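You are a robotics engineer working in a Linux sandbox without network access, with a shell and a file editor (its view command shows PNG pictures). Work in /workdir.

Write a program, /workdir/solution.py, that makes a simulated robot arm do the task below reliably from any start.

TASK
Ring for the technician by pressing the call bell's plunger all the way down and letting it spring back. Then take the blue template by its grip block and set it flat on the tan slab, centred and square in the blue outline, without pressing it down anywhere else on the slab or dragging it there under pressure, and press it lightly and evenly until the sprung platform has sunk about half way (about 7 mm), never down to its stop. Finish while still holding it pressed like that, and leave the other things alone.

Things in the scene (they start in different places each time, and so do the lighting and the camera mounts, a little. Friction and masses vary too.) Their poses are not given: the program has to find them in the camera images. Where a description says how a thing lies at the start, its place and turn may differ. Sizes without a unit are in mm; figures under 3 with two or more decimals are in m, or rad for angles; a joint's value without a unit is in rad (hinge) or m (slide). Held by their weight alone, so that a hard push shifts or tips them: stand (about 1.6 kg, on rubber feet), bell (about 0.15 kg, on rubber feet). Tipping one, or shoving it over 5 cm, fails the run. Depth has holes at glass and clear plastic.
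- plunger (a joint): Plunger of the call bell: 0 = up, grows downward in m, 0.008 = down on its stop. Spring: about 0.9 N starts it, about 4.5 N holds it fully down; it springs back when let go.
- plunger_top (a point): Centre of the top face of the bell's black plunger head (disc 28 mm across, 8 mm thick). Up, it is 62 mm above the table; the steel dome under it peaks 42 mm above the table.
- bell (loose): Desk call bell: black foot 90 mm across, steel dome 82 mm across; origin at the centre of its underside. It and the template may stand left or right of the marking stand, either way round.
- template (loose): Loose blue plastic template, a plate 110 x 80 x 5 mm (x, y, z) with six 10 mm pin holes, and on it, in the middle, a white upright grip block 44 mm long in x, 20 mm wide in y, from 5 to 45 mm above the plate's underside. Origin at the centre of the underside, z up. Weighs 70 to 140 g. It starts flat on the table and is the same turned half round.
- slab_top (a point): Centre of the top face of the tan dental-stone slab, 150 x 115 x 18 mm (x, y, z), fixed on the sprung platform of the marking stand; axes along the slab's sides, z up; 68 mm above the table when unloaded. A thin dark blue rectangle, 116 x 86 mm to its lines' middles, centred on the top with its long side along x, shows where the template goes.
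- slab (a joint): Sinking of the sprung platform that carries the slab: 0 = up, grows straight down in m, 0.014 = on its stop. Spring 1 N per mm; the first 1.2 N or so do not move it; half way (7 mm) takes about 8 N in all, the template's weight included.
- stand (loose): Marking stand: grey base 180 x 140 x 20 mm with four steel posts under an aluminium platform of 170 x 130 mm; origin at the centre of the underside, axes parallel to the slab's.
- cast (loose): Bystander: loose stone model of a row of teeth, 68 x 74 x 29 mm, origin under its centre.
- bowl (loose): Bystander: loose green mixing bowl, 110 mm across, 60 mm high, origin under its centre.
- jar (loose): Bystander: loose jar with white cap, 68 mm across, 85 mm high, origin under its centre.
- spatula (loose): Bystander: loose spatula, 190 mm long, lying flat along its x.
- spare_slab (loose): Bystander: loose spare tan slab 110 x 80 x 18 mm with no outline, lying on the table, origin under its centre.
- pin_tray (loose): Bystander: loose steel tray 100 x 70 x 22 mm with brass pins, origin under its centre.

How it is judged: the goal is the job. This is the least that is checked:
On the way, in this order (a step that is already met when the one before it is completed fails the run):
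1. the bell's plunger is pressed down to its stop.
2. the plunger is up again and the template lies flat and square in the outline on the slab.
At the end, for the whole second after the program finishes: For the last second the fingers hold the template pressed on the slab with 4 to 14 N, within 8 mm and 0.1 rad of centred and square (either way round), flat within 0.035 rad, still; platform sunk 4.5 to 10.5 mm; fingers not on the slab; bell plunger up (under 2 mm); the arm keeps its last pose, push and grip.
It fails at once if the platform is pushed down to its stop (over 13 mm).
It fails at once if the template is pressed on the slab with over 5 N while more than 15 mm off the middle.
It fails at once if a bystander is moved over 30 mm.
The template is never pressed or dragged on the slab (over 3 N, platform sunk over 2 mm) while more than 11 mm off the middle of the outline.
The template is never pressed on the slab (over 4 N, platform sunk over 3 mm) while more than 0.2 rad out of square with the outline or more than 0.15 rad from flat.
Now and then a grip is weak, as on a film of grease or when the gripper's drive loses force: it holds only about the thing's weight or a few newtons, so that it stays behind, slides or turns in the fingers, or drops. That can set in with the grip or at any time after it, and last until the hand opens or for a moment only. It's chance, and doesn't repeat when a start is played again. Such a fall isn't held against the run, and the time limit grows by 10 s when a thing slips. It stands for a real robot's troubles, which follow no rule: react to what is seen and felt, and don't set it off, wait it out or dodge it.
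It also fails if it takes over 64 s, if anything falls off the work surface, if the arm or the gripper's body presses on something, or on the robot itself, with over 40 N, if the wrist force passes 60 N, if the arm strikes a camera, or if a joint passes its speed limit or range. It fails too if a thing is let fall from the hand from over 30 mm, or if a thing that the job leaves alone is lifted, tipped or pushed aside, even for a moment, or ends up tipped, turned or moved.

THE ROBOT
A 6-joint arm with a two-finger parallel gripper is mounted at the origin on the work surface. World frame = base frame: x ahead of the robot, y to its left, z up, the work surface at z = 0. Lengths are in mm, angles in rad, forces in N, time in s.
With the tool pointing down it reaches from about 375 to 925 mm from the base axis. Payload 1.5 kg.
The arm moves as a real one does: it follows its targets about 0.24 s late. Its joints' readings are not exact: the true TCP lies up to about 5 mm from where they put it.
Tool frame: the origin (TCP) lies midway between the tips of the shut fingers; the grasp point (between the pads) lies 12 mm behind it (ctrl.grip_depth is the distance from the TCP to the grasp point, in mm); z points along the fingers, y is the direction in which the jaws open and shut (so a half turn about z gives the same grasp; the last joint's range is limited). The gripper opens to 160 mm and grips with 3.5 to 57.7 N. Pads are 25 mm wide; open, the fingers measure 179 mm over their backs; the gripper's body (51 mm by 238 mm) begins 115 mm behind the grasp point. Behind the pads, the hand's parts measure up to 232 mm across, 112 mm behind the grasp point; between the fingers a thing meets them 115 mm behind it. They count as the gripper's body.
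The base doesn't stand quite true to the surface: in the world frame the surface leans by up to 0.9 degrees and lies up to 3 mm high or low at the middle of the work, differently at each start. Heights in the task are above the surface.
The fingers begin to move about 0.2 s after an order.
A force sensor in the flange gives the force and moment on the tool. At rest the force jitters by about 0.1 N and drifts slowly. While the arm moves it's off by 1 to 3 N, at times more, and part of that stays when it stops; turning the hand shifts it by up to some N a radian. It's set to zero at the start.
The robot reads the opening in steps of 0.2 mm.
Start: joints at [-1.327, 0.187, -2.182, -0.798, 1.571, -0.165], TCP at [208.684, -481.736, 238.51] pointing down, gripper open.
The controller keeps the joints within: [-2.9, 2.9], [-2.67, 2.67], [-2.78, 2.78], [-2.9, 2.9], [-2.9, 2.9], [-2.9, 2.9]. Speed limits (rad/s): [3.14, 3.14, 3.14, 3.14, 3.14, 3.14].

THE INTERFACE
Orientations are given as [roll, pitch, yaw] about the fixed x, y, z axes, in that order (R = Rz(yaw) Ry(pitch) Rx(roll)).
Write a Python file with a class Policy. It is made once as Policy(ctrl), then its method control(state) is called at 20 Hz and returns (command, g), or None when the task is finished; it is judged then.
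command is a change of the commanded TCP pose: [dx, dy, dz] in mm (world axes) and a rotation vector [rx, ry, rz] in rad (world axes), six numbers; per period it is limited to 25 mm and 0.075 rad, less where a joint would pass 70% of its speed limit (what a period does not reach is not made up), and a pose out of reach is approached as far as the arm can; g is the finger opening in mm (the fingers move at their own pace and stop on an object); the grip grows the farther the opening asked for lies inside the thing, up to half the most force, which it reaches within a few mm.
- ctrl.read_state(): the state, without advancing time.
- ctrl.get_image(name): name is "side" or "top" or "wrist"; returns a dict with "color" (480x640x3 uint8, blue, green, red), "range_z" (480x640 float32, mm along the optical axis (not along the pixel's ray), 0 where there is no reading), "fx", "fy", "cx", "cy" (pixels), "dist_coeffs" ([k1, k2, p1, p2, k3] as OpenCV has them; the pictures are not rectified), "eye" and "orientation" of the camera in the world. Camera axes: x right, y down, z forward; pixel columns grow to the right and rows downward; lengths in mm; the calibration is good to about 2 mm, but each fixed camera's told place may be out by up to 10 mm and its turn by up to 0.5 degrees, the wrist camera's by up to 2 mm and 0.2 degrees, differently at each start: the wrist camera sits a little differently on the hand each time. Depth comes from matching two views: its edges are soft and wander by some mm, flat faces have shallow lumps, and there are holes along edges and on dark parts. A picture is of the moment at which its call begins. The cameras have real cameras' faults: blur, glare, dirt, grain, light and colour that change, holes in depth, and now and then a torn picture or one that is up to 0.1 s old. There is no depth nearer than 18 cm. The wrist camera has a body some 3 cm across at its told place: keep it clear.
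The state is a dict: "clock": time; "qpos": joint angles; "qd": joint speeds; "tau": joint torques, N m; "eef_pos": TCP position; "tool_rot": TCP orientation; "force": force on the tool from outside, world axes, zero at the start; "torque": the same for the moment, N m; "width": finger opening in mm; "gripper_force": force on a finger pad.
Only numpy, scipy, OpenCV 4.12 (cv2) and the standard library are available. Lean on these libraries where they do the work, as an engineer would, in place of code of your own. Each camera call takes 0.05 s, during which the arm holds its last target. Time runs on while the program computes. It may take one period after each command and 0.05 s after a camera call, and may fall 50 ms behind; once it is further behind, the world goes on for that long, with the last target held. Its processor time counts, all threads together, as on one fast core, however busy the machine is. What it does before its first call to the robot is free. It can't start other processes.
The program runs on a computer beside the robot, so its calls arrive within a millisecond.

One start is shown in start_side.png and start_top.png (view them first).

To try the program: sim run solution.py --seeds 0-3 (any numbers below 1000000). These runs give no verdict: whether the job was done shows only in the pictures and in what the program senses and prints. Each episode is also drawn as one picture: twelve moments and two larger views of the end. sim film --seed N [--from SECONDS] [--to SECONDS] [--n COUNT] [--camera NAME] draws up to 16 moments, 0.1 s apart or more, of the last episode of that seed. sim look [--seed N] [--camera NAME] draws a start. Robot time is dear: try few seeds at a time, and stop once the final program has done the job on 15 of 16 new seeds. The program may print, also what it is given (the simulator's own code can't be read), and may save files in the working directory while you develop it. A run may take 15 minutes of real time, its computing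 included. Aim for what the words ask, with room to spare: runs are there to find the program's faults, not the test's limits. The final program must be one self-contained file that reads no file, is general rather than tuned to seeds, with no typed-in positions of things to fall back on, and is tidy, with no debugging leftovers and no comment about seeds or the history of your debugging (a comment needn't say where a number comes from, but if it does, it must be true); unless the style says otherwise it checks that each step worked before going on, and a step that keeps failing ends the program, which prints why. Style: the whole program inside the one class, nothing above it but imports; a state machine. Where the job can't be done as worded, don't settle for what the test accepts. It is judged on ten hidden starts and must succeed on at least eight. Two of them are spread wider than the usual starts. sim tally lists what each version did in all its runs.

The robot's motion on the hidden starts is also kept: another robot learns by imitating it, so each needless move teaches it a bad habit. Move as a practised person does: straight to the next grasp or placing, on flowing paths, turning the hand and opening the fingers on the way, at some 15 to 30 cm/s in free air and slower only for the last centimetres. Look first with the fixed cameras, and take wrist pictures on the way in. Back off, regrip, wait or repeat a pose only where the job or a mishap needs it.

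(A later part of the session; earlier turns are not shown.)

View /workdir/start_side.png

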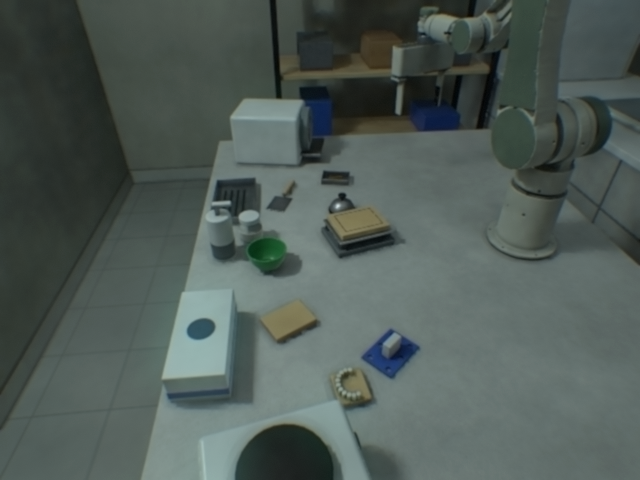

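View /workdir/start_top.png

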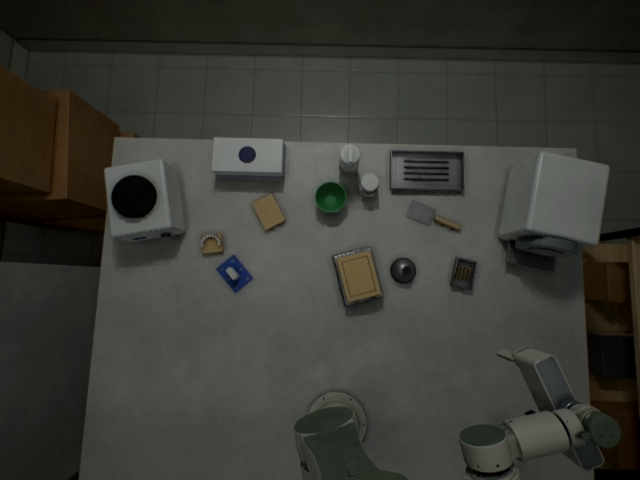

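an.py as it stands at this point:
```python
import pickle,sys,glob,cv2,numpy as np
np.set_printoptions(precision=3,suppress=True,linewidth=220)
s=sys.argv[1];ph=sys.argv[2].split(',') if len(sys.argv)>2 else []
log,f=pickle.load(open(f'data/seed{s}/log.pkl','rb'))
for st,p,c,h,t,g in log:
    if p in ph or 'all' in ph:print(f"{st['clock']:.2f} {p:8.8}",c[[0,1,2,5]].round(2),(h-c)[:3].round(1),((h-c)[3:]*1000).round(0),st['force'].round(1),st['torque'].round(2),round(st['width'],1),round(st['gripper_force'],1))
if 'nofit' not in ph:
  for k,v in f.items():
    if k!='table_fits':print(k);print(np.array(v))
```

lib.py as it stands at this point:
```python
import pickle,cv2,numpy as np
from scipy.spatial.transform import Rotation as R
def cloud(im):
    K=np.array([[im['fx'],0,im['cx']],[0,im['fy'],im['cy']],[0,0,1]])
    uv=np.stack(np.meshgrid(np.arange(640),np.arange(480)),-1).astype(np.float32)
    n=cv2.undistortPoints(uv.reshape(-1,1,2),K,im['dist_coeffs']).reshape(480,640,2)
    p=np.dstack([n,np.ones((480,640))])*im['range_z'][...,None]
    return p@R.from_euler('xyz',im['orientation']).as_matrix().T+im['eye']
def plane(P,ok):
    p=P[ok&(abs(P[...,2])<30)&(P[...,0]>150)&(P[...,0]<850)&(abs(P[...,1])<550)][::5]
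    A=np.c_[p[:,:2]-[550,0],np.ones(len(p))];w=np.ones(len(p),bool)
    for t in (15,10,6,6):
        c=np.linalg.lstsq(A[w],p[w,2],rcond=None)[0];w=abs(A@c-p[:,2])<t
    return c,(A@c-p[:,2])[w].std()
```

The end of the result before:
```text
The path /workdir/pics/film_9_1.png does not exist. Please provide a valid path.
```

```bash
cd /workdir; ls pics; tail -4 last.txt; python3 an.py 0 reach_template,grip,carry,press,nofit | tail -n +42 | cut -c1-170
```

```text
a.png
b.png
c.png
film_10_0.png
film_10_1.png
film_8_0.png
film_8_1.png
    survey@0.00 reach_bell@0.18 press_bell@2.58 reach_template@4.28 grip@8.38 carry@8.88 press@11.23 done@13.03 maxcpu 0.022
seed 0 drawn, picture: /workdir/pics/film_10_0.png
seed 1 drawn, picture: /workdir/pics/film_10_1.png
2 run
6.73 reach_te [475.35 206.05 197.44   0.03] [ 16.6 -68.   -7.7] [ -2.  -0. -86.] [-5.7 -2.9 -0.1] [-0.09  0.21  0.04] 55.9 0.0
6.78 reach_te [469.77 229.9  197.1    0.06] [ 19.1 -79.7  -5.8] [  0.   0. -94.] [-6.2 -2.5 -0.2] [-0.06  0.21  0.04] 55.9 0.0
6.88 reach_te [465.99 245.23 196.14   0.08] [ 17.  -71.5  -1.8] [  1.   0. -82.] [-5.  -1.9  0.8] [-0.04  0.18  0.04] 55.9 0.0
6.93 reach_te [461.39 263.43 180.4    0.1 ] [ 19.  -79.   15.4] [  1.  -0. -91.] [-6.  -1.5  0.6] [0.01 0.23 0.06] 55.9 0.0
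7.03 reach_te [457.74 277.96 163.47   0.12] [ 17.3 -70.9  34.1] [  1.  -2. -85.] [-5.2 -3.2  0.2] [-0.05  0.21  0.05] 55.9 0.0
7.08 reach_te [455.03 288.29 141.42   0.14] [ 17.4 -68.9  56.8] [  2.  -3. -89.] [-6.  -1.4  0.6] [0.02 0.25 0.06] 55.9 0.0
7.18 reach_te [453.13 295.74 118.16   0.15] [ 16.  -52.4  75. ] [  3. -11. -73.] [-5.8 -1.   3.2] [0.01 0.15 0.06] 55.9 0.0
7.23 reach_te [452.33 298.72  93.85   0.15] [ 13.1 -44.6  91. ] [  3.  -7. -60.] [-6.1 -0.6 -0.3] [0.01 0.25 0.06] 55.9 0.0
7.33 reach_te [451.96 300.22  69.4    0.15] [ 11.  -26.3  96.2] [  5. -11. -34.] [-5.1 -1.4  2.9] [0.05 0.14 0.06] 55.9 0.0
7.38 reach_te [452.07 300.44  52.59   0.15] [  8.2 -19.4  98.8] [  3.  -7. -25.] [-5.6 -2.  -0.4] [-0.02  0.2   0.06] 55.9 0.0
7.48 reach_te [452.07 300.49  46.37   0.15] [ 6.2 -8.1 76.9] [  4.  -8. -11.] [-5.4 -0.6  2.3] [0.06 0.15 0.06] 55.9 0.0
7.53 reach_te [451.83 300.83  35.72   0.15] [ 4.8 -5.9 70.6] [ 1. -3. -7.] [-5.4 -1.8 -1.6] [-0.06  0.16  0.06] 55.9 0.0
7.63 reach_te [451.83 300.87  31.29   0.15] [ 2.2 -2.5 46.9] [-1.  1. -3.] [-6.2 -1.9 -0.8] [-0.    0.18  0.06] 55.9 0.0
7.68 reach_te [451.83 301.05  24.17   0.15] [ 1.1 -2.4 42.8] [-2.  4. -2.] [-7.1 -3.4 -1.8] [-0.14  0.22  0.06] 55.9 0.0
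7.78 reach_te [451.83 301.07  21.52   0.15] [ 1.3 -0.7 29.9] [-1.  1. -1.] [-5.1 -1.6 -0.4] [-0.03  0.14  0.06] 55.9 0.0
7.83 reach_te [451.84 301.15  18.01   0.15] [ 0.2 -1.1 26.5] [-2.  3. -0.] [-6.5 -2.9 -0.8] [-0.12  0.23  0.05] 55.9 0.0
7.93 reach_te [451.84 301.15  17.03   0.15] [ 0.4 -0.4 17.6] [-1.  1.  0.] [-5.7 -1.9 -0.1] [-0.08  0.17  0.05] 55.9 0.0
7.98 reach_te [451.84 301.32  16.6    0.15] [ 0.3 -0.6 13.8] [-1.  1.  1.] [-6.5 -3.3 -0.7] [-0.11  0.21  0.06] 55.9 0.0
8.08 reach_te [451.84 301.32  16.6    0.15] [ 0.6 -0.2  7.9] [-0. -1.  1.] [-5.6 -2.4 -0.1] [-0.08  0.18  0.07] 55.9 0.0
8.13 grip     [451.84 301.32  16.6    0.15] [ 0.4 -0.2  5.6] [-0. -0.  1.] [-6.  -3.2 -0.8] [-0.11  0.2   0.06] 55.9 0.0
8.18 grip     [451.84 301.32  16.6    0.15] [ 0.3 -0.2  3.9] [-0. -0.  0.] [-6.1 -3.1 -0.2] [-0.11  0.22  0.06] 55.9 0.0
8.23 grip     [451.84 301.32  16.6    0.15] [ 0.3 -0.1  2.8] [-0. -0.  0.] [-6.1 -3.   0.3] [-0.1   0.21  0.05] 55.9 0.0
8.28 grip     [451.84 301.32  16.6    0.15] [0.4 0.  2.1] [ 0. -1.  0.] [-6.4 -3.  -0.1] [-0.1   0.21  0.06] 55.9 0.0
8.33 grip     [451.84 301.32  16.6    0.15] [0.4 0.1 1.6] [ 0. -1.  0.] [-6.1 -3.7  0.3] [-0.11  0.21  0.06] 55.9 0.0
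8.38 grip     [451.84 301.32  16.6    0.15] [0.4 0.1 1.3] [ 0. -1.  0.] [-6.5 -2.9  0.3] [-0.09  0.21  0.05] 51.6 0.0
8.43 grip     [451.84 301.32  16.6    0.15] [0.4 0.2 1.1] [ 0. -1.  0.] [-6.5 -3.3  0.4] [-0.1   0.21  0.06] 43.4 0.0
8.48 grip     [451.84 301.32  16.6    0.15] [0.4 0.1 0.9] [ 0. -1.  0.] [-6.1 -3.1  0.4] [-0.1   0.21  0.06] 34.0 0.0
8.53 grip     [451.84 301.32  16.6    0.15] [0.3 0.1 0.7] [ 0. -1.  0.] [-6.2 -2.7  0.3] [-0.1   0.21  0.06] 24.1 0.0
8.58 grip     [451.84 301.32  16.6    0.15] [0.3 0.2 0.7] [ 0. -1.  0.] [-6.6 -2.9  1.5] [-0.19  0.35  0.05] 19.8 28.8
8.63 carry    [451.84 301.32  22.6    0.15] [ 0.4  0.2 -5.3] [ 1. -1.  0.] [-7.  -3.5  2.2] [-0.21  0.45  0.06] 19.8 28.8
8.73 carry    [451.84 301.32  27.1    0.15] [ 0.4  0.2 -9.8] [ 1. -1.  0.] [-7.2 -3.6  4.1] [-0.28  0.56  0.06] 19.8 28.8
8.78 carry    [451.84 301.32  42.1    0.15] [  0.5   0.2 -24.8] [ 1. -1.  0.] [-7.1 -3.3  3.9] [-0.26  0.53  0.06] 19.8 28.8
8.88 carry    [451.84 301.32  51.1    0.15] [ -0.7  -0.5 -33.1] [-1.  3. -0.] [-6.8 -3.4 -3.1] [-0.18  0.27  0.05] 19.8 28.8
8.93 carry    [451.91 300.95  75.09   0.15] [ -0.7   0.2 -54.6] [-1.  3.  0.] [-7.  -2.6 -1.8] [-0.06  0.2   0.05] 19.8 28.8
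9.03 carry    [452.29 299.01  86.9    0.15] [ -1.6   1.6 -57.3] [-2.  5. -0.] [-6.6 -4.4 -2.1] [-0.21  0.28  0.05] 19.8 28.8
9.08 carry    [454.28 288.75 108.3    0.11] [ -2.6  12.8 -71.2] [-0.  1. 43.] [-6.7 -2.5 -0.2] [-0.02  0.16  0.06] 19.8 28.8
9.18 carry    [455.88 280.52 116.84   0.08] [ -5.3  19.9 -63.3] [-3.  6. 72.] [-7.1 -4.6 -3.2] [-0.24  0.31  0.06] 19.8 28.8
9.23 carry    [459.84 260.05 128.51   0.02] [ -8.   41.6 -63.2] [  1.   1. 131.] [-6.2 -1.4 -0.5] [0.05 0.18 0.06] 19.8 28.8
9.33 carry    [462.02 248.82 132.1   -0.01] [ -9.4  47.4 -45.7] [  0.   1. 142.] [-6.4 -2.9 -2.7] [-0.13  0.32  0.05] 19.8 28.8
9.38 carry    [466.53 225.62 136.11  -0.07] [-11.8  66.8 -38.5] [  2.  -3. 186.] [-5.5 -2.2  0.2] [-0.07  0.15  0.06] 19.8 28.8
9.48 carry    [468.81 213.87 136.89  -0.1 ] [-11.4  64.2 -22.4] [  2.  -3. 171.] [-6.4 -2.6 -0.6] [-0.11  0.25  0.04] 19.8 28.8
9.53 carry    [473.28 190.29 137.11  -0.16] [-13.7  78.9 -15.7] [  2.  -5. 205.] [-4.6 -3.2 -0.7] [-0.19  0.12  0.05] 19.8 28.8
9.63 carry    [475.51 178.73 136.96  -0.19] [-12.3  70.   -6.6] [  2.  -4. 178.] [-4.9 -2.9 -0.5] [-0.14  0.21  0.05] 19.8 28.8
9.68 carry    [479.48 157.54 135.9   -0.24] [-14.1  80.   -2.8] [  0.  -4. 203.] [-4.3 -3.5 -0.8] [-0.24  0.12  0.03] 19.8 28.8
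9.78 carry    [481.35 147.8  134.98  -0.27] [-11.9  67.2   1.3] [  1.  -3. 169.] [-5.2 -2.5 -0.9] [-0.16  0.16  0.04] 19.8 28.8
9.83 carry    [484.41 130.3  132.    -0.31] [-13.   72.9   4.8] [ -1.  -3. 185.] [-4.5 -3.  -0.8] [-0.24  0.09  0.04] 19.8 28.8
9.93 carry    [485.9  122.51 130.09  -0.33] [-10.9  58.5   6.6] [ -1.  -0. 149.] [-5.8 -1.9 -2. ] [-0.18  0.16  0.04] 19.8 28.8
9.98 carry    [488.47 109.3  125.14  -0.37] [-11.5  60.9  11.2] [ -2.  -0. 163.] [-5.2 -2.1 -2. ] [-0.23  0.13  0.03] 19.8 28.8
10.08 carry    [489.51 103.86 122.02  -0.39] [-8.7 46.9 13.2] [ -1.  -1. 128.] [-4.3 -1.4 -1. ] [-0.16  0.14  0.04] 19.8 28.8
10.13 carry    [491.01  96.12 114.65  -0.4 ] [-8.4 45.6 19.6] [ -1.  -2. 124.] [-3.5 -2.1 -2.3] [-0.16  0.11  0.03] 19.8 28.8
10.23 carry    [491.43  93.91 110.68  -0.4 ] [-5.6 32.  20.3] [-0. -3. 80.] [-4.8 -1.1 -0.6] [-0.13  0.1   0.03] 19.8 28.8
10.28 carry    [491.68  92.49 103.62  -0.4 ] [-4.8 26.4 24.8] [-1. -2. 61.] [-4.4 -2.  -1.6] [-0.15  0.16  0.02] 19.8 28.8
10.38 carry    [491.69  92.45 100.83  -0.4 ] [-1.9 15.2 21.7] [-0. -3. 31.] [-4.  -1.4 -0.9] [-0.11  0.09  0.03] 19.8 28.8
10.43 carry    [491.95  92.66  97.2   -0.4 ] [-1.9 10.4 21.1] [-1. -1. 18.] [-3.7 -1.7 -2. ] [-0.13  0.13  0.03] 19.8 28.8
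10.53 press    [491.95  92.76  95.36  -0.4 ] [-0.9  4.7 15.5] [-0. -0.  7.] [-3.5 -1.3 -0.9] [-0.08  0.09  0.02] 19.8 28.8
10.58 press    [491.95  92.76  94.11  -0.4 ] [-1.1  3.  12.9] [-0.  2.  3.] [-4.1 -1.3 -1.6] [-0.08  0.14  0.03] 19.8 28.8
10.63 press    [491.95  92.76  92.86  -0.4 ] [-1.1  2.1 11.2] [-0.  2.  2.] [-3.9 -1.5 -1.1] [-0.05  0.17  0.04] 19.8 28.8
10.68 press    [491.95  92.76  91.61  -0.4 ] [-0.6  1.6 10. ] [0. 1. 1.] [-3.5 -0.7 -0.8] [-0.03  0.12  0.02] 19.8 28.8
10.73 press    [491.95  92.76  90.36  -0.4 ] [-0.4  1.2  9. ] [0. 1. 1.] [-4.2 -1.  -1.6] [-0.03  0.14  0.03] 19.8 28.8
10.78 press    [491.95  92.76  89.11  -0.4 ] [-0.3  1.   8.3] [0. 1. 1.] [-4.6 -1.  -1.1] [-0.01  0.15  0.04] 19.8 28.8
10.83 press    [491.95  92.76  87.86  -0.4 ] [-0.2  0.8  7.9] [0. 1. 1.] [-4.4 -0.9 -1.1] [-0.02  0.15  0.03] 19.8 28.8
10.88 press    [491.95  92.76  86.61  -0.4 ] [-0.   0.7  7.7] [0. 0. 1.] [-4.3 -0.5 -0.6] [-0.02  0.14  0.03] 19.8 28.8
10.93 press    [491.95  92.76  85.36  -0.4 ] [0.1 0.6 7.6] [ 0. -0.  1.] [-4.  -0.9 -1.7] [-0.02  0.16  0.04] 19.8 28.8
10.98 press    [491.95  92.76  84.11  -0.4 ] [0.2 0.5 7.6] [ 0. -0.  1.] [-3.7 -0.7 -1.4] [-0.02  0.14  0.03] 19.8 28.8
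11.03 press    [491.95  92.76  82.86  -0.4 ] [0.2 0.4 7.5] [ 0. -1.  0.] [-4.1 -0.9 -1.2] [-0.02  0.14  0.03] 19.8 28.8
11.08 press    [491.95  92.76  81.61  -0.4 ] [0.2 0.3 7.5] [ 0. -1.  0.] [-4.2 -1.1 -1.8] [-0.02  0.15  0.03] 19.8 28.8
11.13 press    [491.95  92.76  80.41  -0.4 ] [0.2 0.2 7.4] [ 0. -1.  0.] [-4.2 -1.3 -1.3] [-0.02  0.15  0.03] 19.8 28.8
11.18 press    [491.95  92.76  79.57  -0.4 ] [0.2 0.2 6.9] [ 0. -1.  0.] [-4.3 -0.6 -1.7] [-0.02  0.15  0.02] 19.8 28.8
11.23 press    [491.95  92.76  78.98  -0.4 ] [0.2 0.2 6.2] [ 0. -0.  0.] [-4.2 -0.3 -1.3] [-0.02  0.15  0.03] 19.8 28.8
11.28 press    [491.95  92.76  78.57  -0.4 ] [0.2 0.1 5.3] [ 0. -0.  0.] [-4.8 -0.8 -0.9] [-0.03  0.2   0.03] 19.8 28.9
11.33 press    [491.95  92.76  78.28  -0.4 ] [0.5 0.1 4.7] [ 0. -1.  0.] [-5.1 -0.8  1.2] [-0.05  0.33  0.03] 19.8 28.8
11.38 press    [491.95  92.76  78.    -0.4 ] [0.6 0.1 4. ] [ 0. -2.  0.] [-5.4 -0.7  2.2] [-0.02  0.41  0.03] 19.8 28.8
11.43 press    [491.95  92.76  77.74  -0.4 ] [0.6 0.1 3.4] [ 0. -2.  0.] [-5.  -0.1  2.7] [-0.03  0.46  0.03] 19.8 28.8
11.48 press    [491.95  92.76  77.51  -0.4 ] [0.6 0.1 2.9] [ 0. -2.  0.] [-5.4 -0.4  3.2] [-0.03  0.51  0.03] 19.8 28.8
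11.53 press    [491.95  92.76  77.4   -0.4 ] [0.6 0.1 2.5] [ 0. -2.  0.] [-5.6 -0.6  4.6] [-0.02  0.54  0.03] 19.8 28.8
11.58 press    [491.95  92.76  77.27  -0.4 ] [0.6 0.1 2.1] [ 0. -2.  0.] [-5.4 -0.5  4.5] [-0.02  0.57  0.03] 19.8 28.8
11.63 press    [491.95  92.76  77.24  -0.4 ] [0.6 0.1 1.8] [ 0. -2.  0.] [-5.8 -0.6  5.6] [-0.01  0.58  0.02] 19.8 28.8
11.68 press    [491.95  92.76  77.27  -0.4 ] [0.6 0.1 1.4] [ 0. -2.  0.] [-5.3 -0.3  5.7] [-0.    0.57  0.02] 19.8 28.8
11.73 press    [491.95  92.76  77.22  -0.4 ] [0.6 0.1 1.2] [ 0. -2.  0.] [-5.2 -0.4  5.5] [-0.02  0.6   0.03] 19.8 28.8
11.78 press    [491.95  92.76  77.2   -0.4 ] [0.6 0.1 1. ] [ 0. -2.  0.] [-5.1 -0.5  5.8] [-0.01  0.63  0.02] 19.8 28.8
11.83 press    [491.95  92.76  77.19  -0.4 ] [0.6 0.1 0.9] [ 0. -2.  0.] [-5.7 -0.4  5.7] [-0.01  0.65  0.03] 19.8 28.8
11.88 press    [491.95  92.76  77.17  -0.4 ] [0.6 0.1 0.9] [ 0. -2.  0.] [-5.9 -0.5  5.9] [-0.02  0.68  0.03] 19.8 28.8
11.93 press    [491.95  92.76  77.15  -0.4 ] [0.6 0.1 0.8] [ 0. -2.  0.] [-5.5 -0.5  6. ] [-0.01  0.68  0.02] 19.8 28.8
11.98 press    [491.95  92.76  77.14  -0.4 ] [0.6 0.1 0.8] [ 0. -2.  0.] [-5.4 -0.4  6.2] [-0.02  0.69  0.03] 19.8 28.8
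12.03 press    [491.95  92.76  77.13  -0.4 ] [0.7 0.1 0.8] [ 0. -2.  0.] [-5.4 -0.7  5.9] [-0.02  0.66  0.03] 19.8 28.8
12.08 press    [491.95  92.76  77.12  -0.4 ] [0.7 0.1 0.8] [ 0. -2.  0.] [-5.6 -0.6  6.2] [-0.02  0.66  0.02] 19.8 28.8
12.13 press    [491.95  92.76  77.1   -0.4 ] [0.7 0.1 0.8] [ 0. -2.  0.] [-5.6 -0.5  5.7] [-0.03  0.65  0.04] 19.8 28.8
12.18 press    [491.95  92.76  77.09  -0.4 ] [0.7 0.1 0.8] [ 0. -2.  0.] [-5.5 -0.3  6.1] [-0.02  0.66  0.03] 19.8 28.8
12.23 press    [491.95  92.76  77.08  -0.4 ] [0.7 0.1 0.8] [ 0. -2.  0.] [-5.4 -0.2  6. ] [-0.02  0.66  0.04] 19.8 28.8
12.28 press    [491.95  92.76  77.06  -0.4 ] [0.7 0.1 0.8] [ 0. -2.  0.] [-5.4 -0.6  5.9] [-0.01  0.67  0.03] 19.8 28.8
12.33 press    [491.95  92.76  77.04  -0.4 ] [0.7 0.1 0.8] [ 0. -2.  0.] [-5.2 -0.2  6.3] [-0.01  0.68  0.02] 19.8 28.8
12.38 press    [491.95  92.76  77.05  -0.4 ] [0.7 0.1 0.8] [ 0. -2.  0.] [-5.6 -0.   6.2] [-0.02  0.67  0.03] 19.8 28.8
12.43 press    [491.95  92.76  77.05  -0.4 ] [0.7 0.1 0.8] [ 0. -2.  0.] [-5.8 -0.2  6.1] [-0.02  0.68  0.03] 19.8 28.8
12.48 press    [491.95  92.76  77.06  -0.4 ] [0.7 0.1 0.7] [ 0. -2.  0.] [-5.4 -0.4  6.3] [-0.02  0.69  0.04] 19.8 28.8
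```

View /workdir/pics/film_10_1.png

```bash
cd /workdir; cat > mont.py <<'E'
import pickle,sys,glob,cv2,numpy as np
from lib import *
rows=[]
for s in sys.argv[1:]:
    fs=[pickle.load(open(f,'rb')) for f in sorted(glob.glob(f'data/seed{s}/i*.pkl'))]
    c=[f for f in fs if f[3]=='carry'];t=[f for f in fs if f[3]=='reach_template']
    sel=[t[-5],c[len(c)*2//3],fs[-1]]
    rows.append(np.hstack([f[2]['color'] for f in sel]))
    r=[]
    for f in sel:
        im=f[2];c=cv2.applyColorMap(np.clip((cloud(im)[...,2]+20)*1.5,0,255).astype(np.uint8),cv2.COLORMAP_TURBO);c[im['range_z']==0]=0;r.append(c)
    rows.append(np.hstack(r))
cv2.imwrite('pics/a.png',np.vstack(rows))
E
python3 mont.py 0 1
```

View /workdir/pics/a.png

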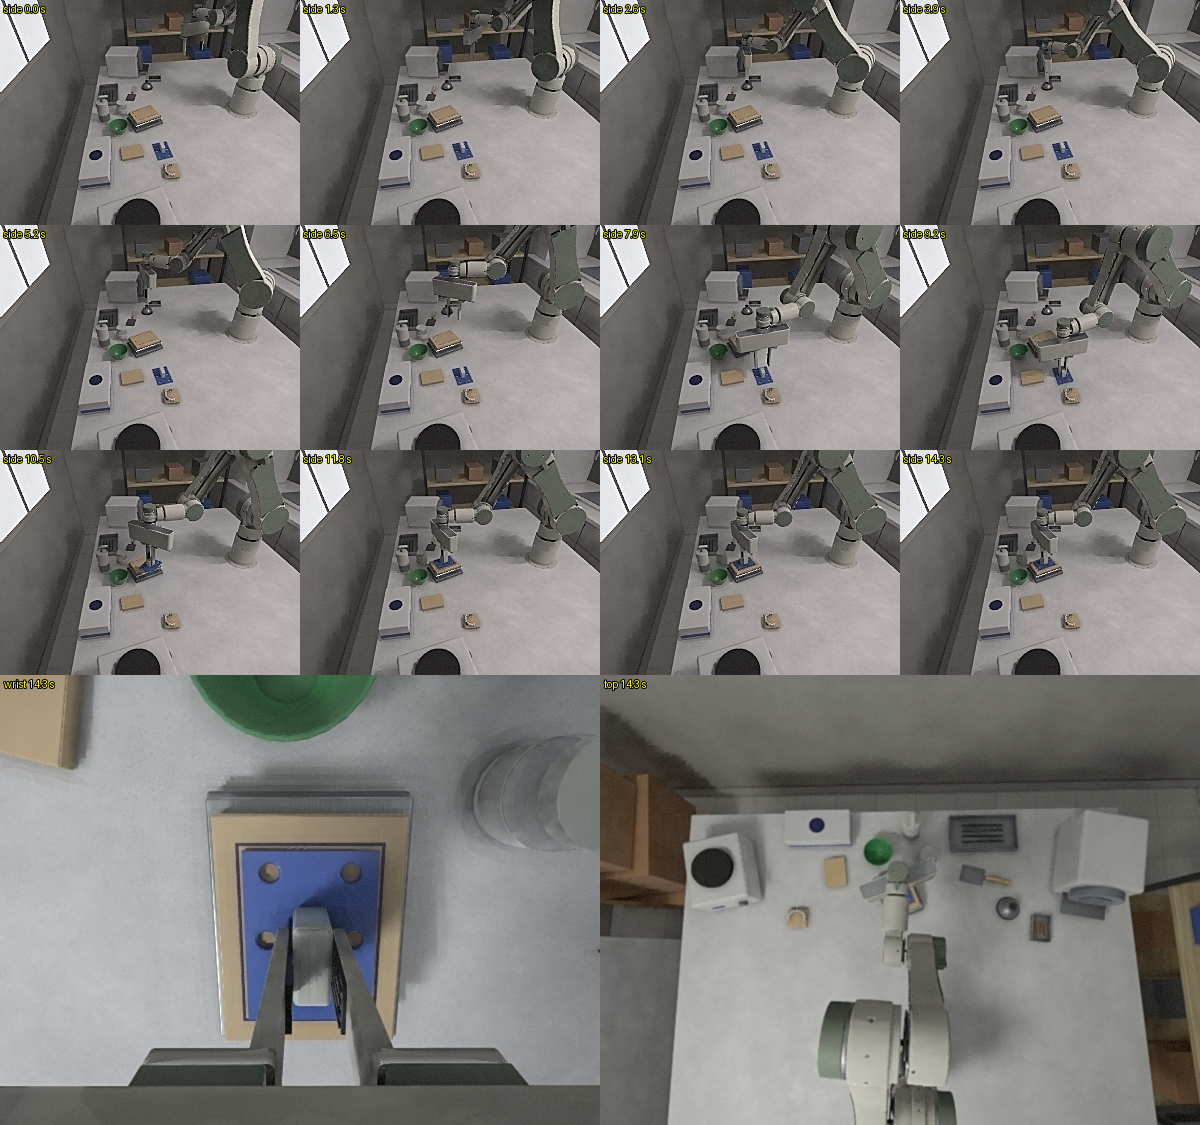

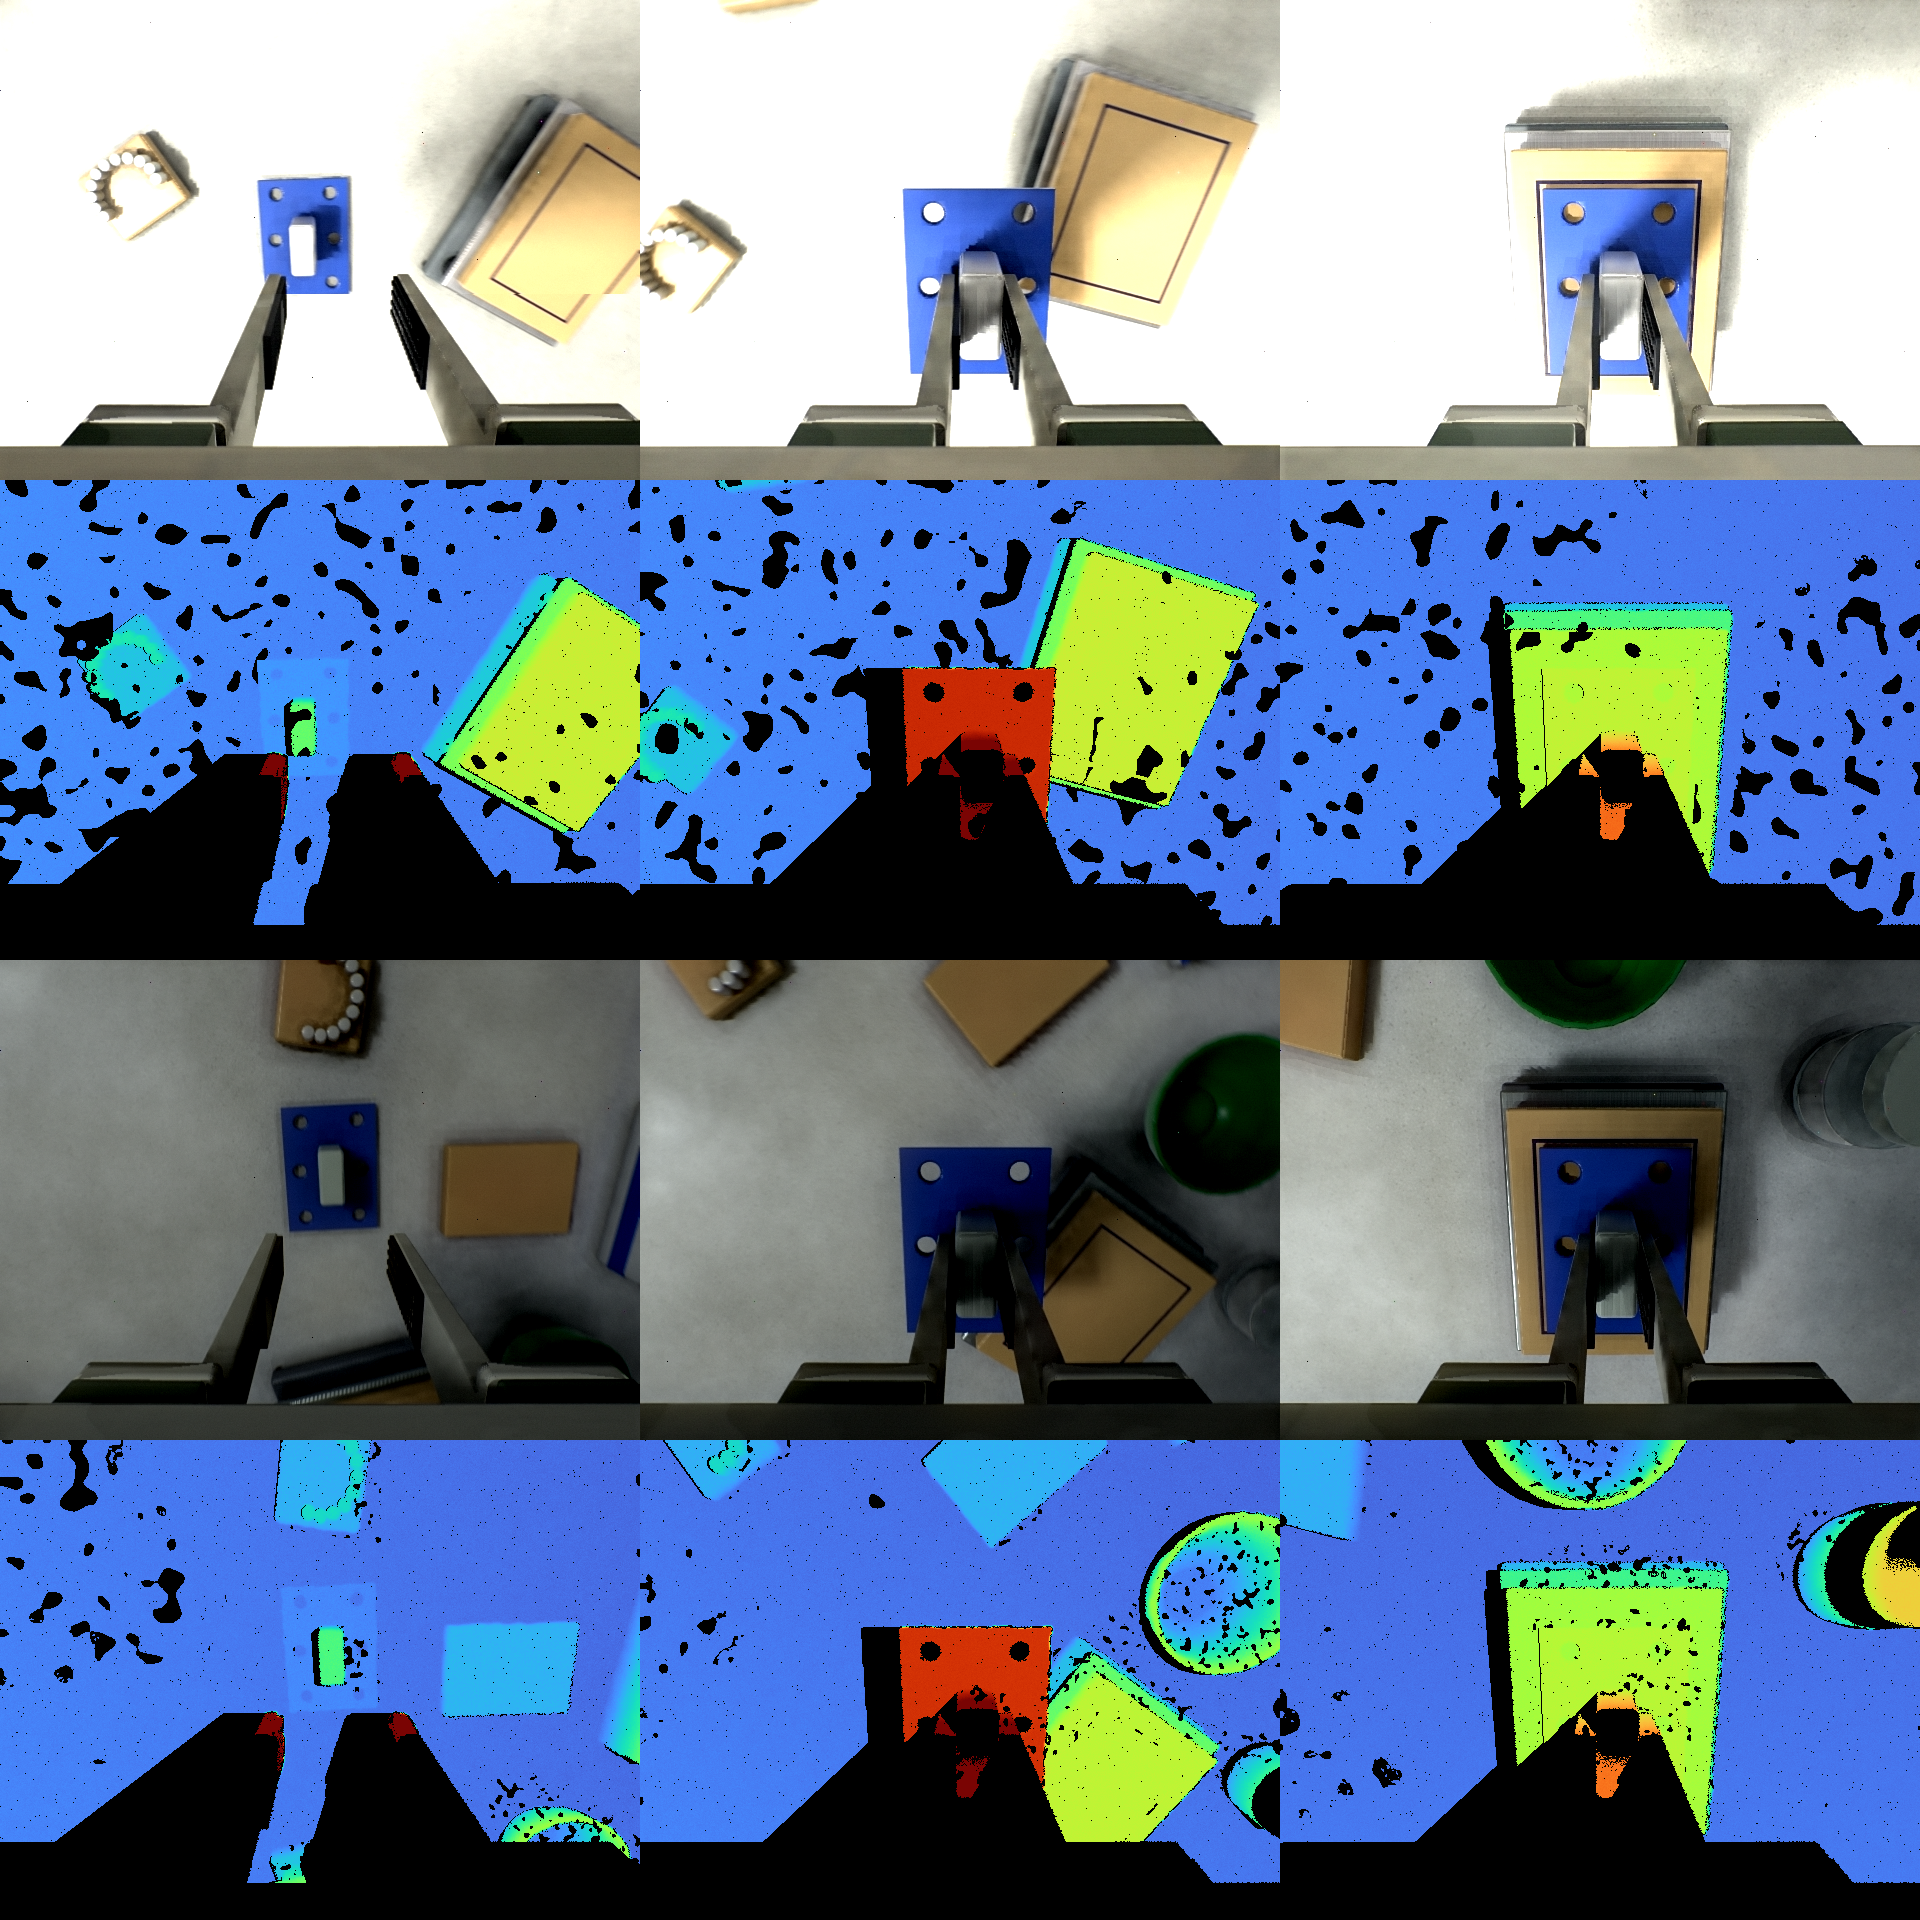

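```bash
cd /workdir; cat > lag.py <<'E'
import pickle,numpy as np,sys
from scipy.optimize import least_squares
np.set_printoptions(precision=2,suppress=True,linewidth=200)
D=[]
for s in sys.argv[1:]:
    log,f=pickle.load(open(f'data/seed{s}/log.pkl','rb'))
    t=np.array([l[0]['clock'] for l in log]);tc=np.r_[t[1:]-.05,t[-1]]
    D.append((t,tc,np.array([l[2] for l in log]),np.array([l[0]['eef_pos'] for l in log])))
def pred(p,t,tc,c):
    k=np.arange(0,.8,.01);w=np.exp(-np.maximum(k-p[0],0)/p[1])*np.clip((k-p[0])/p[2],0,1);w/=w.sum()
    return np.stack([np.interp(t[:,None]-k,tc,c[:,i])@w for i in range(3)],1)
r=lambda p:np.concatenate([(pred(p,t,tc,c)-h)[15:].ravel() for t,tc,c,h in D])
p=least_squares(r,[.15,.08,.05]).x;print(p.round(3).tolist(),r(p).std(),abs(r(p)).max())
for t,tc,c,h in D:
    e=h-pred(p,t,tc,c);print(np.linalg.norm(e,axis=1)[::3])
E
python3 lag.py 0 1
```

```text
[0.195, 0.096, 0.011] 1.0575584059686507 4.225101336851367
[6.65 6.43 1.53 3.06 3.41 3.14 2.91 2.9  2.73 2.61 1.07 0.53 2.07 0.97 2.17 0.67 1.35 1.17 0.51 0.25 0.21 0.24 0.36 0.36 0.31 0.36 1.34 0.93 2.38 2.17 1.15 2.36 2.64 2.68 2.68 2.66 1.82 1.98 1.93
 1.39 1.29 3.06 5.62 2.71 2.34 1.79 1.3  1.03 0.75 0.84 1.81 1.22 1.8  2.33 2.69 3.03 2.95 1.46 1.   0.65 0.46 0.29 0.52 0.83 0.89 0.9  0.92 1.03 1.03 1.03 1.03]
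[10.58 10.49  4.42  3.39  3.64  3.37  3.21  3.17  2.3   1.56  3.95  3.09  4.38  0.69  0.77  0.91  0.89  0.68  0.25  0.33  0.45  0.45  0.38  0.34  0.98  1.9   1.47  1.9   2.66  1.33  2.48  2.31  2.43
  2.48  2.51  2.57  3.    2.5   1.75  1.45  1.71  2.72  3.02  3.43  4.93  2.71  2.5   1.8   1.29  1.07  0.78  0.87  2.19  1.09  2.53  2.32  3.    2.17  3.59  3.09  3.5   2.05  1.12  0.92  0.67  0.33
  0.44  1.    1.1   1.06  1.    1.    0.97]
```

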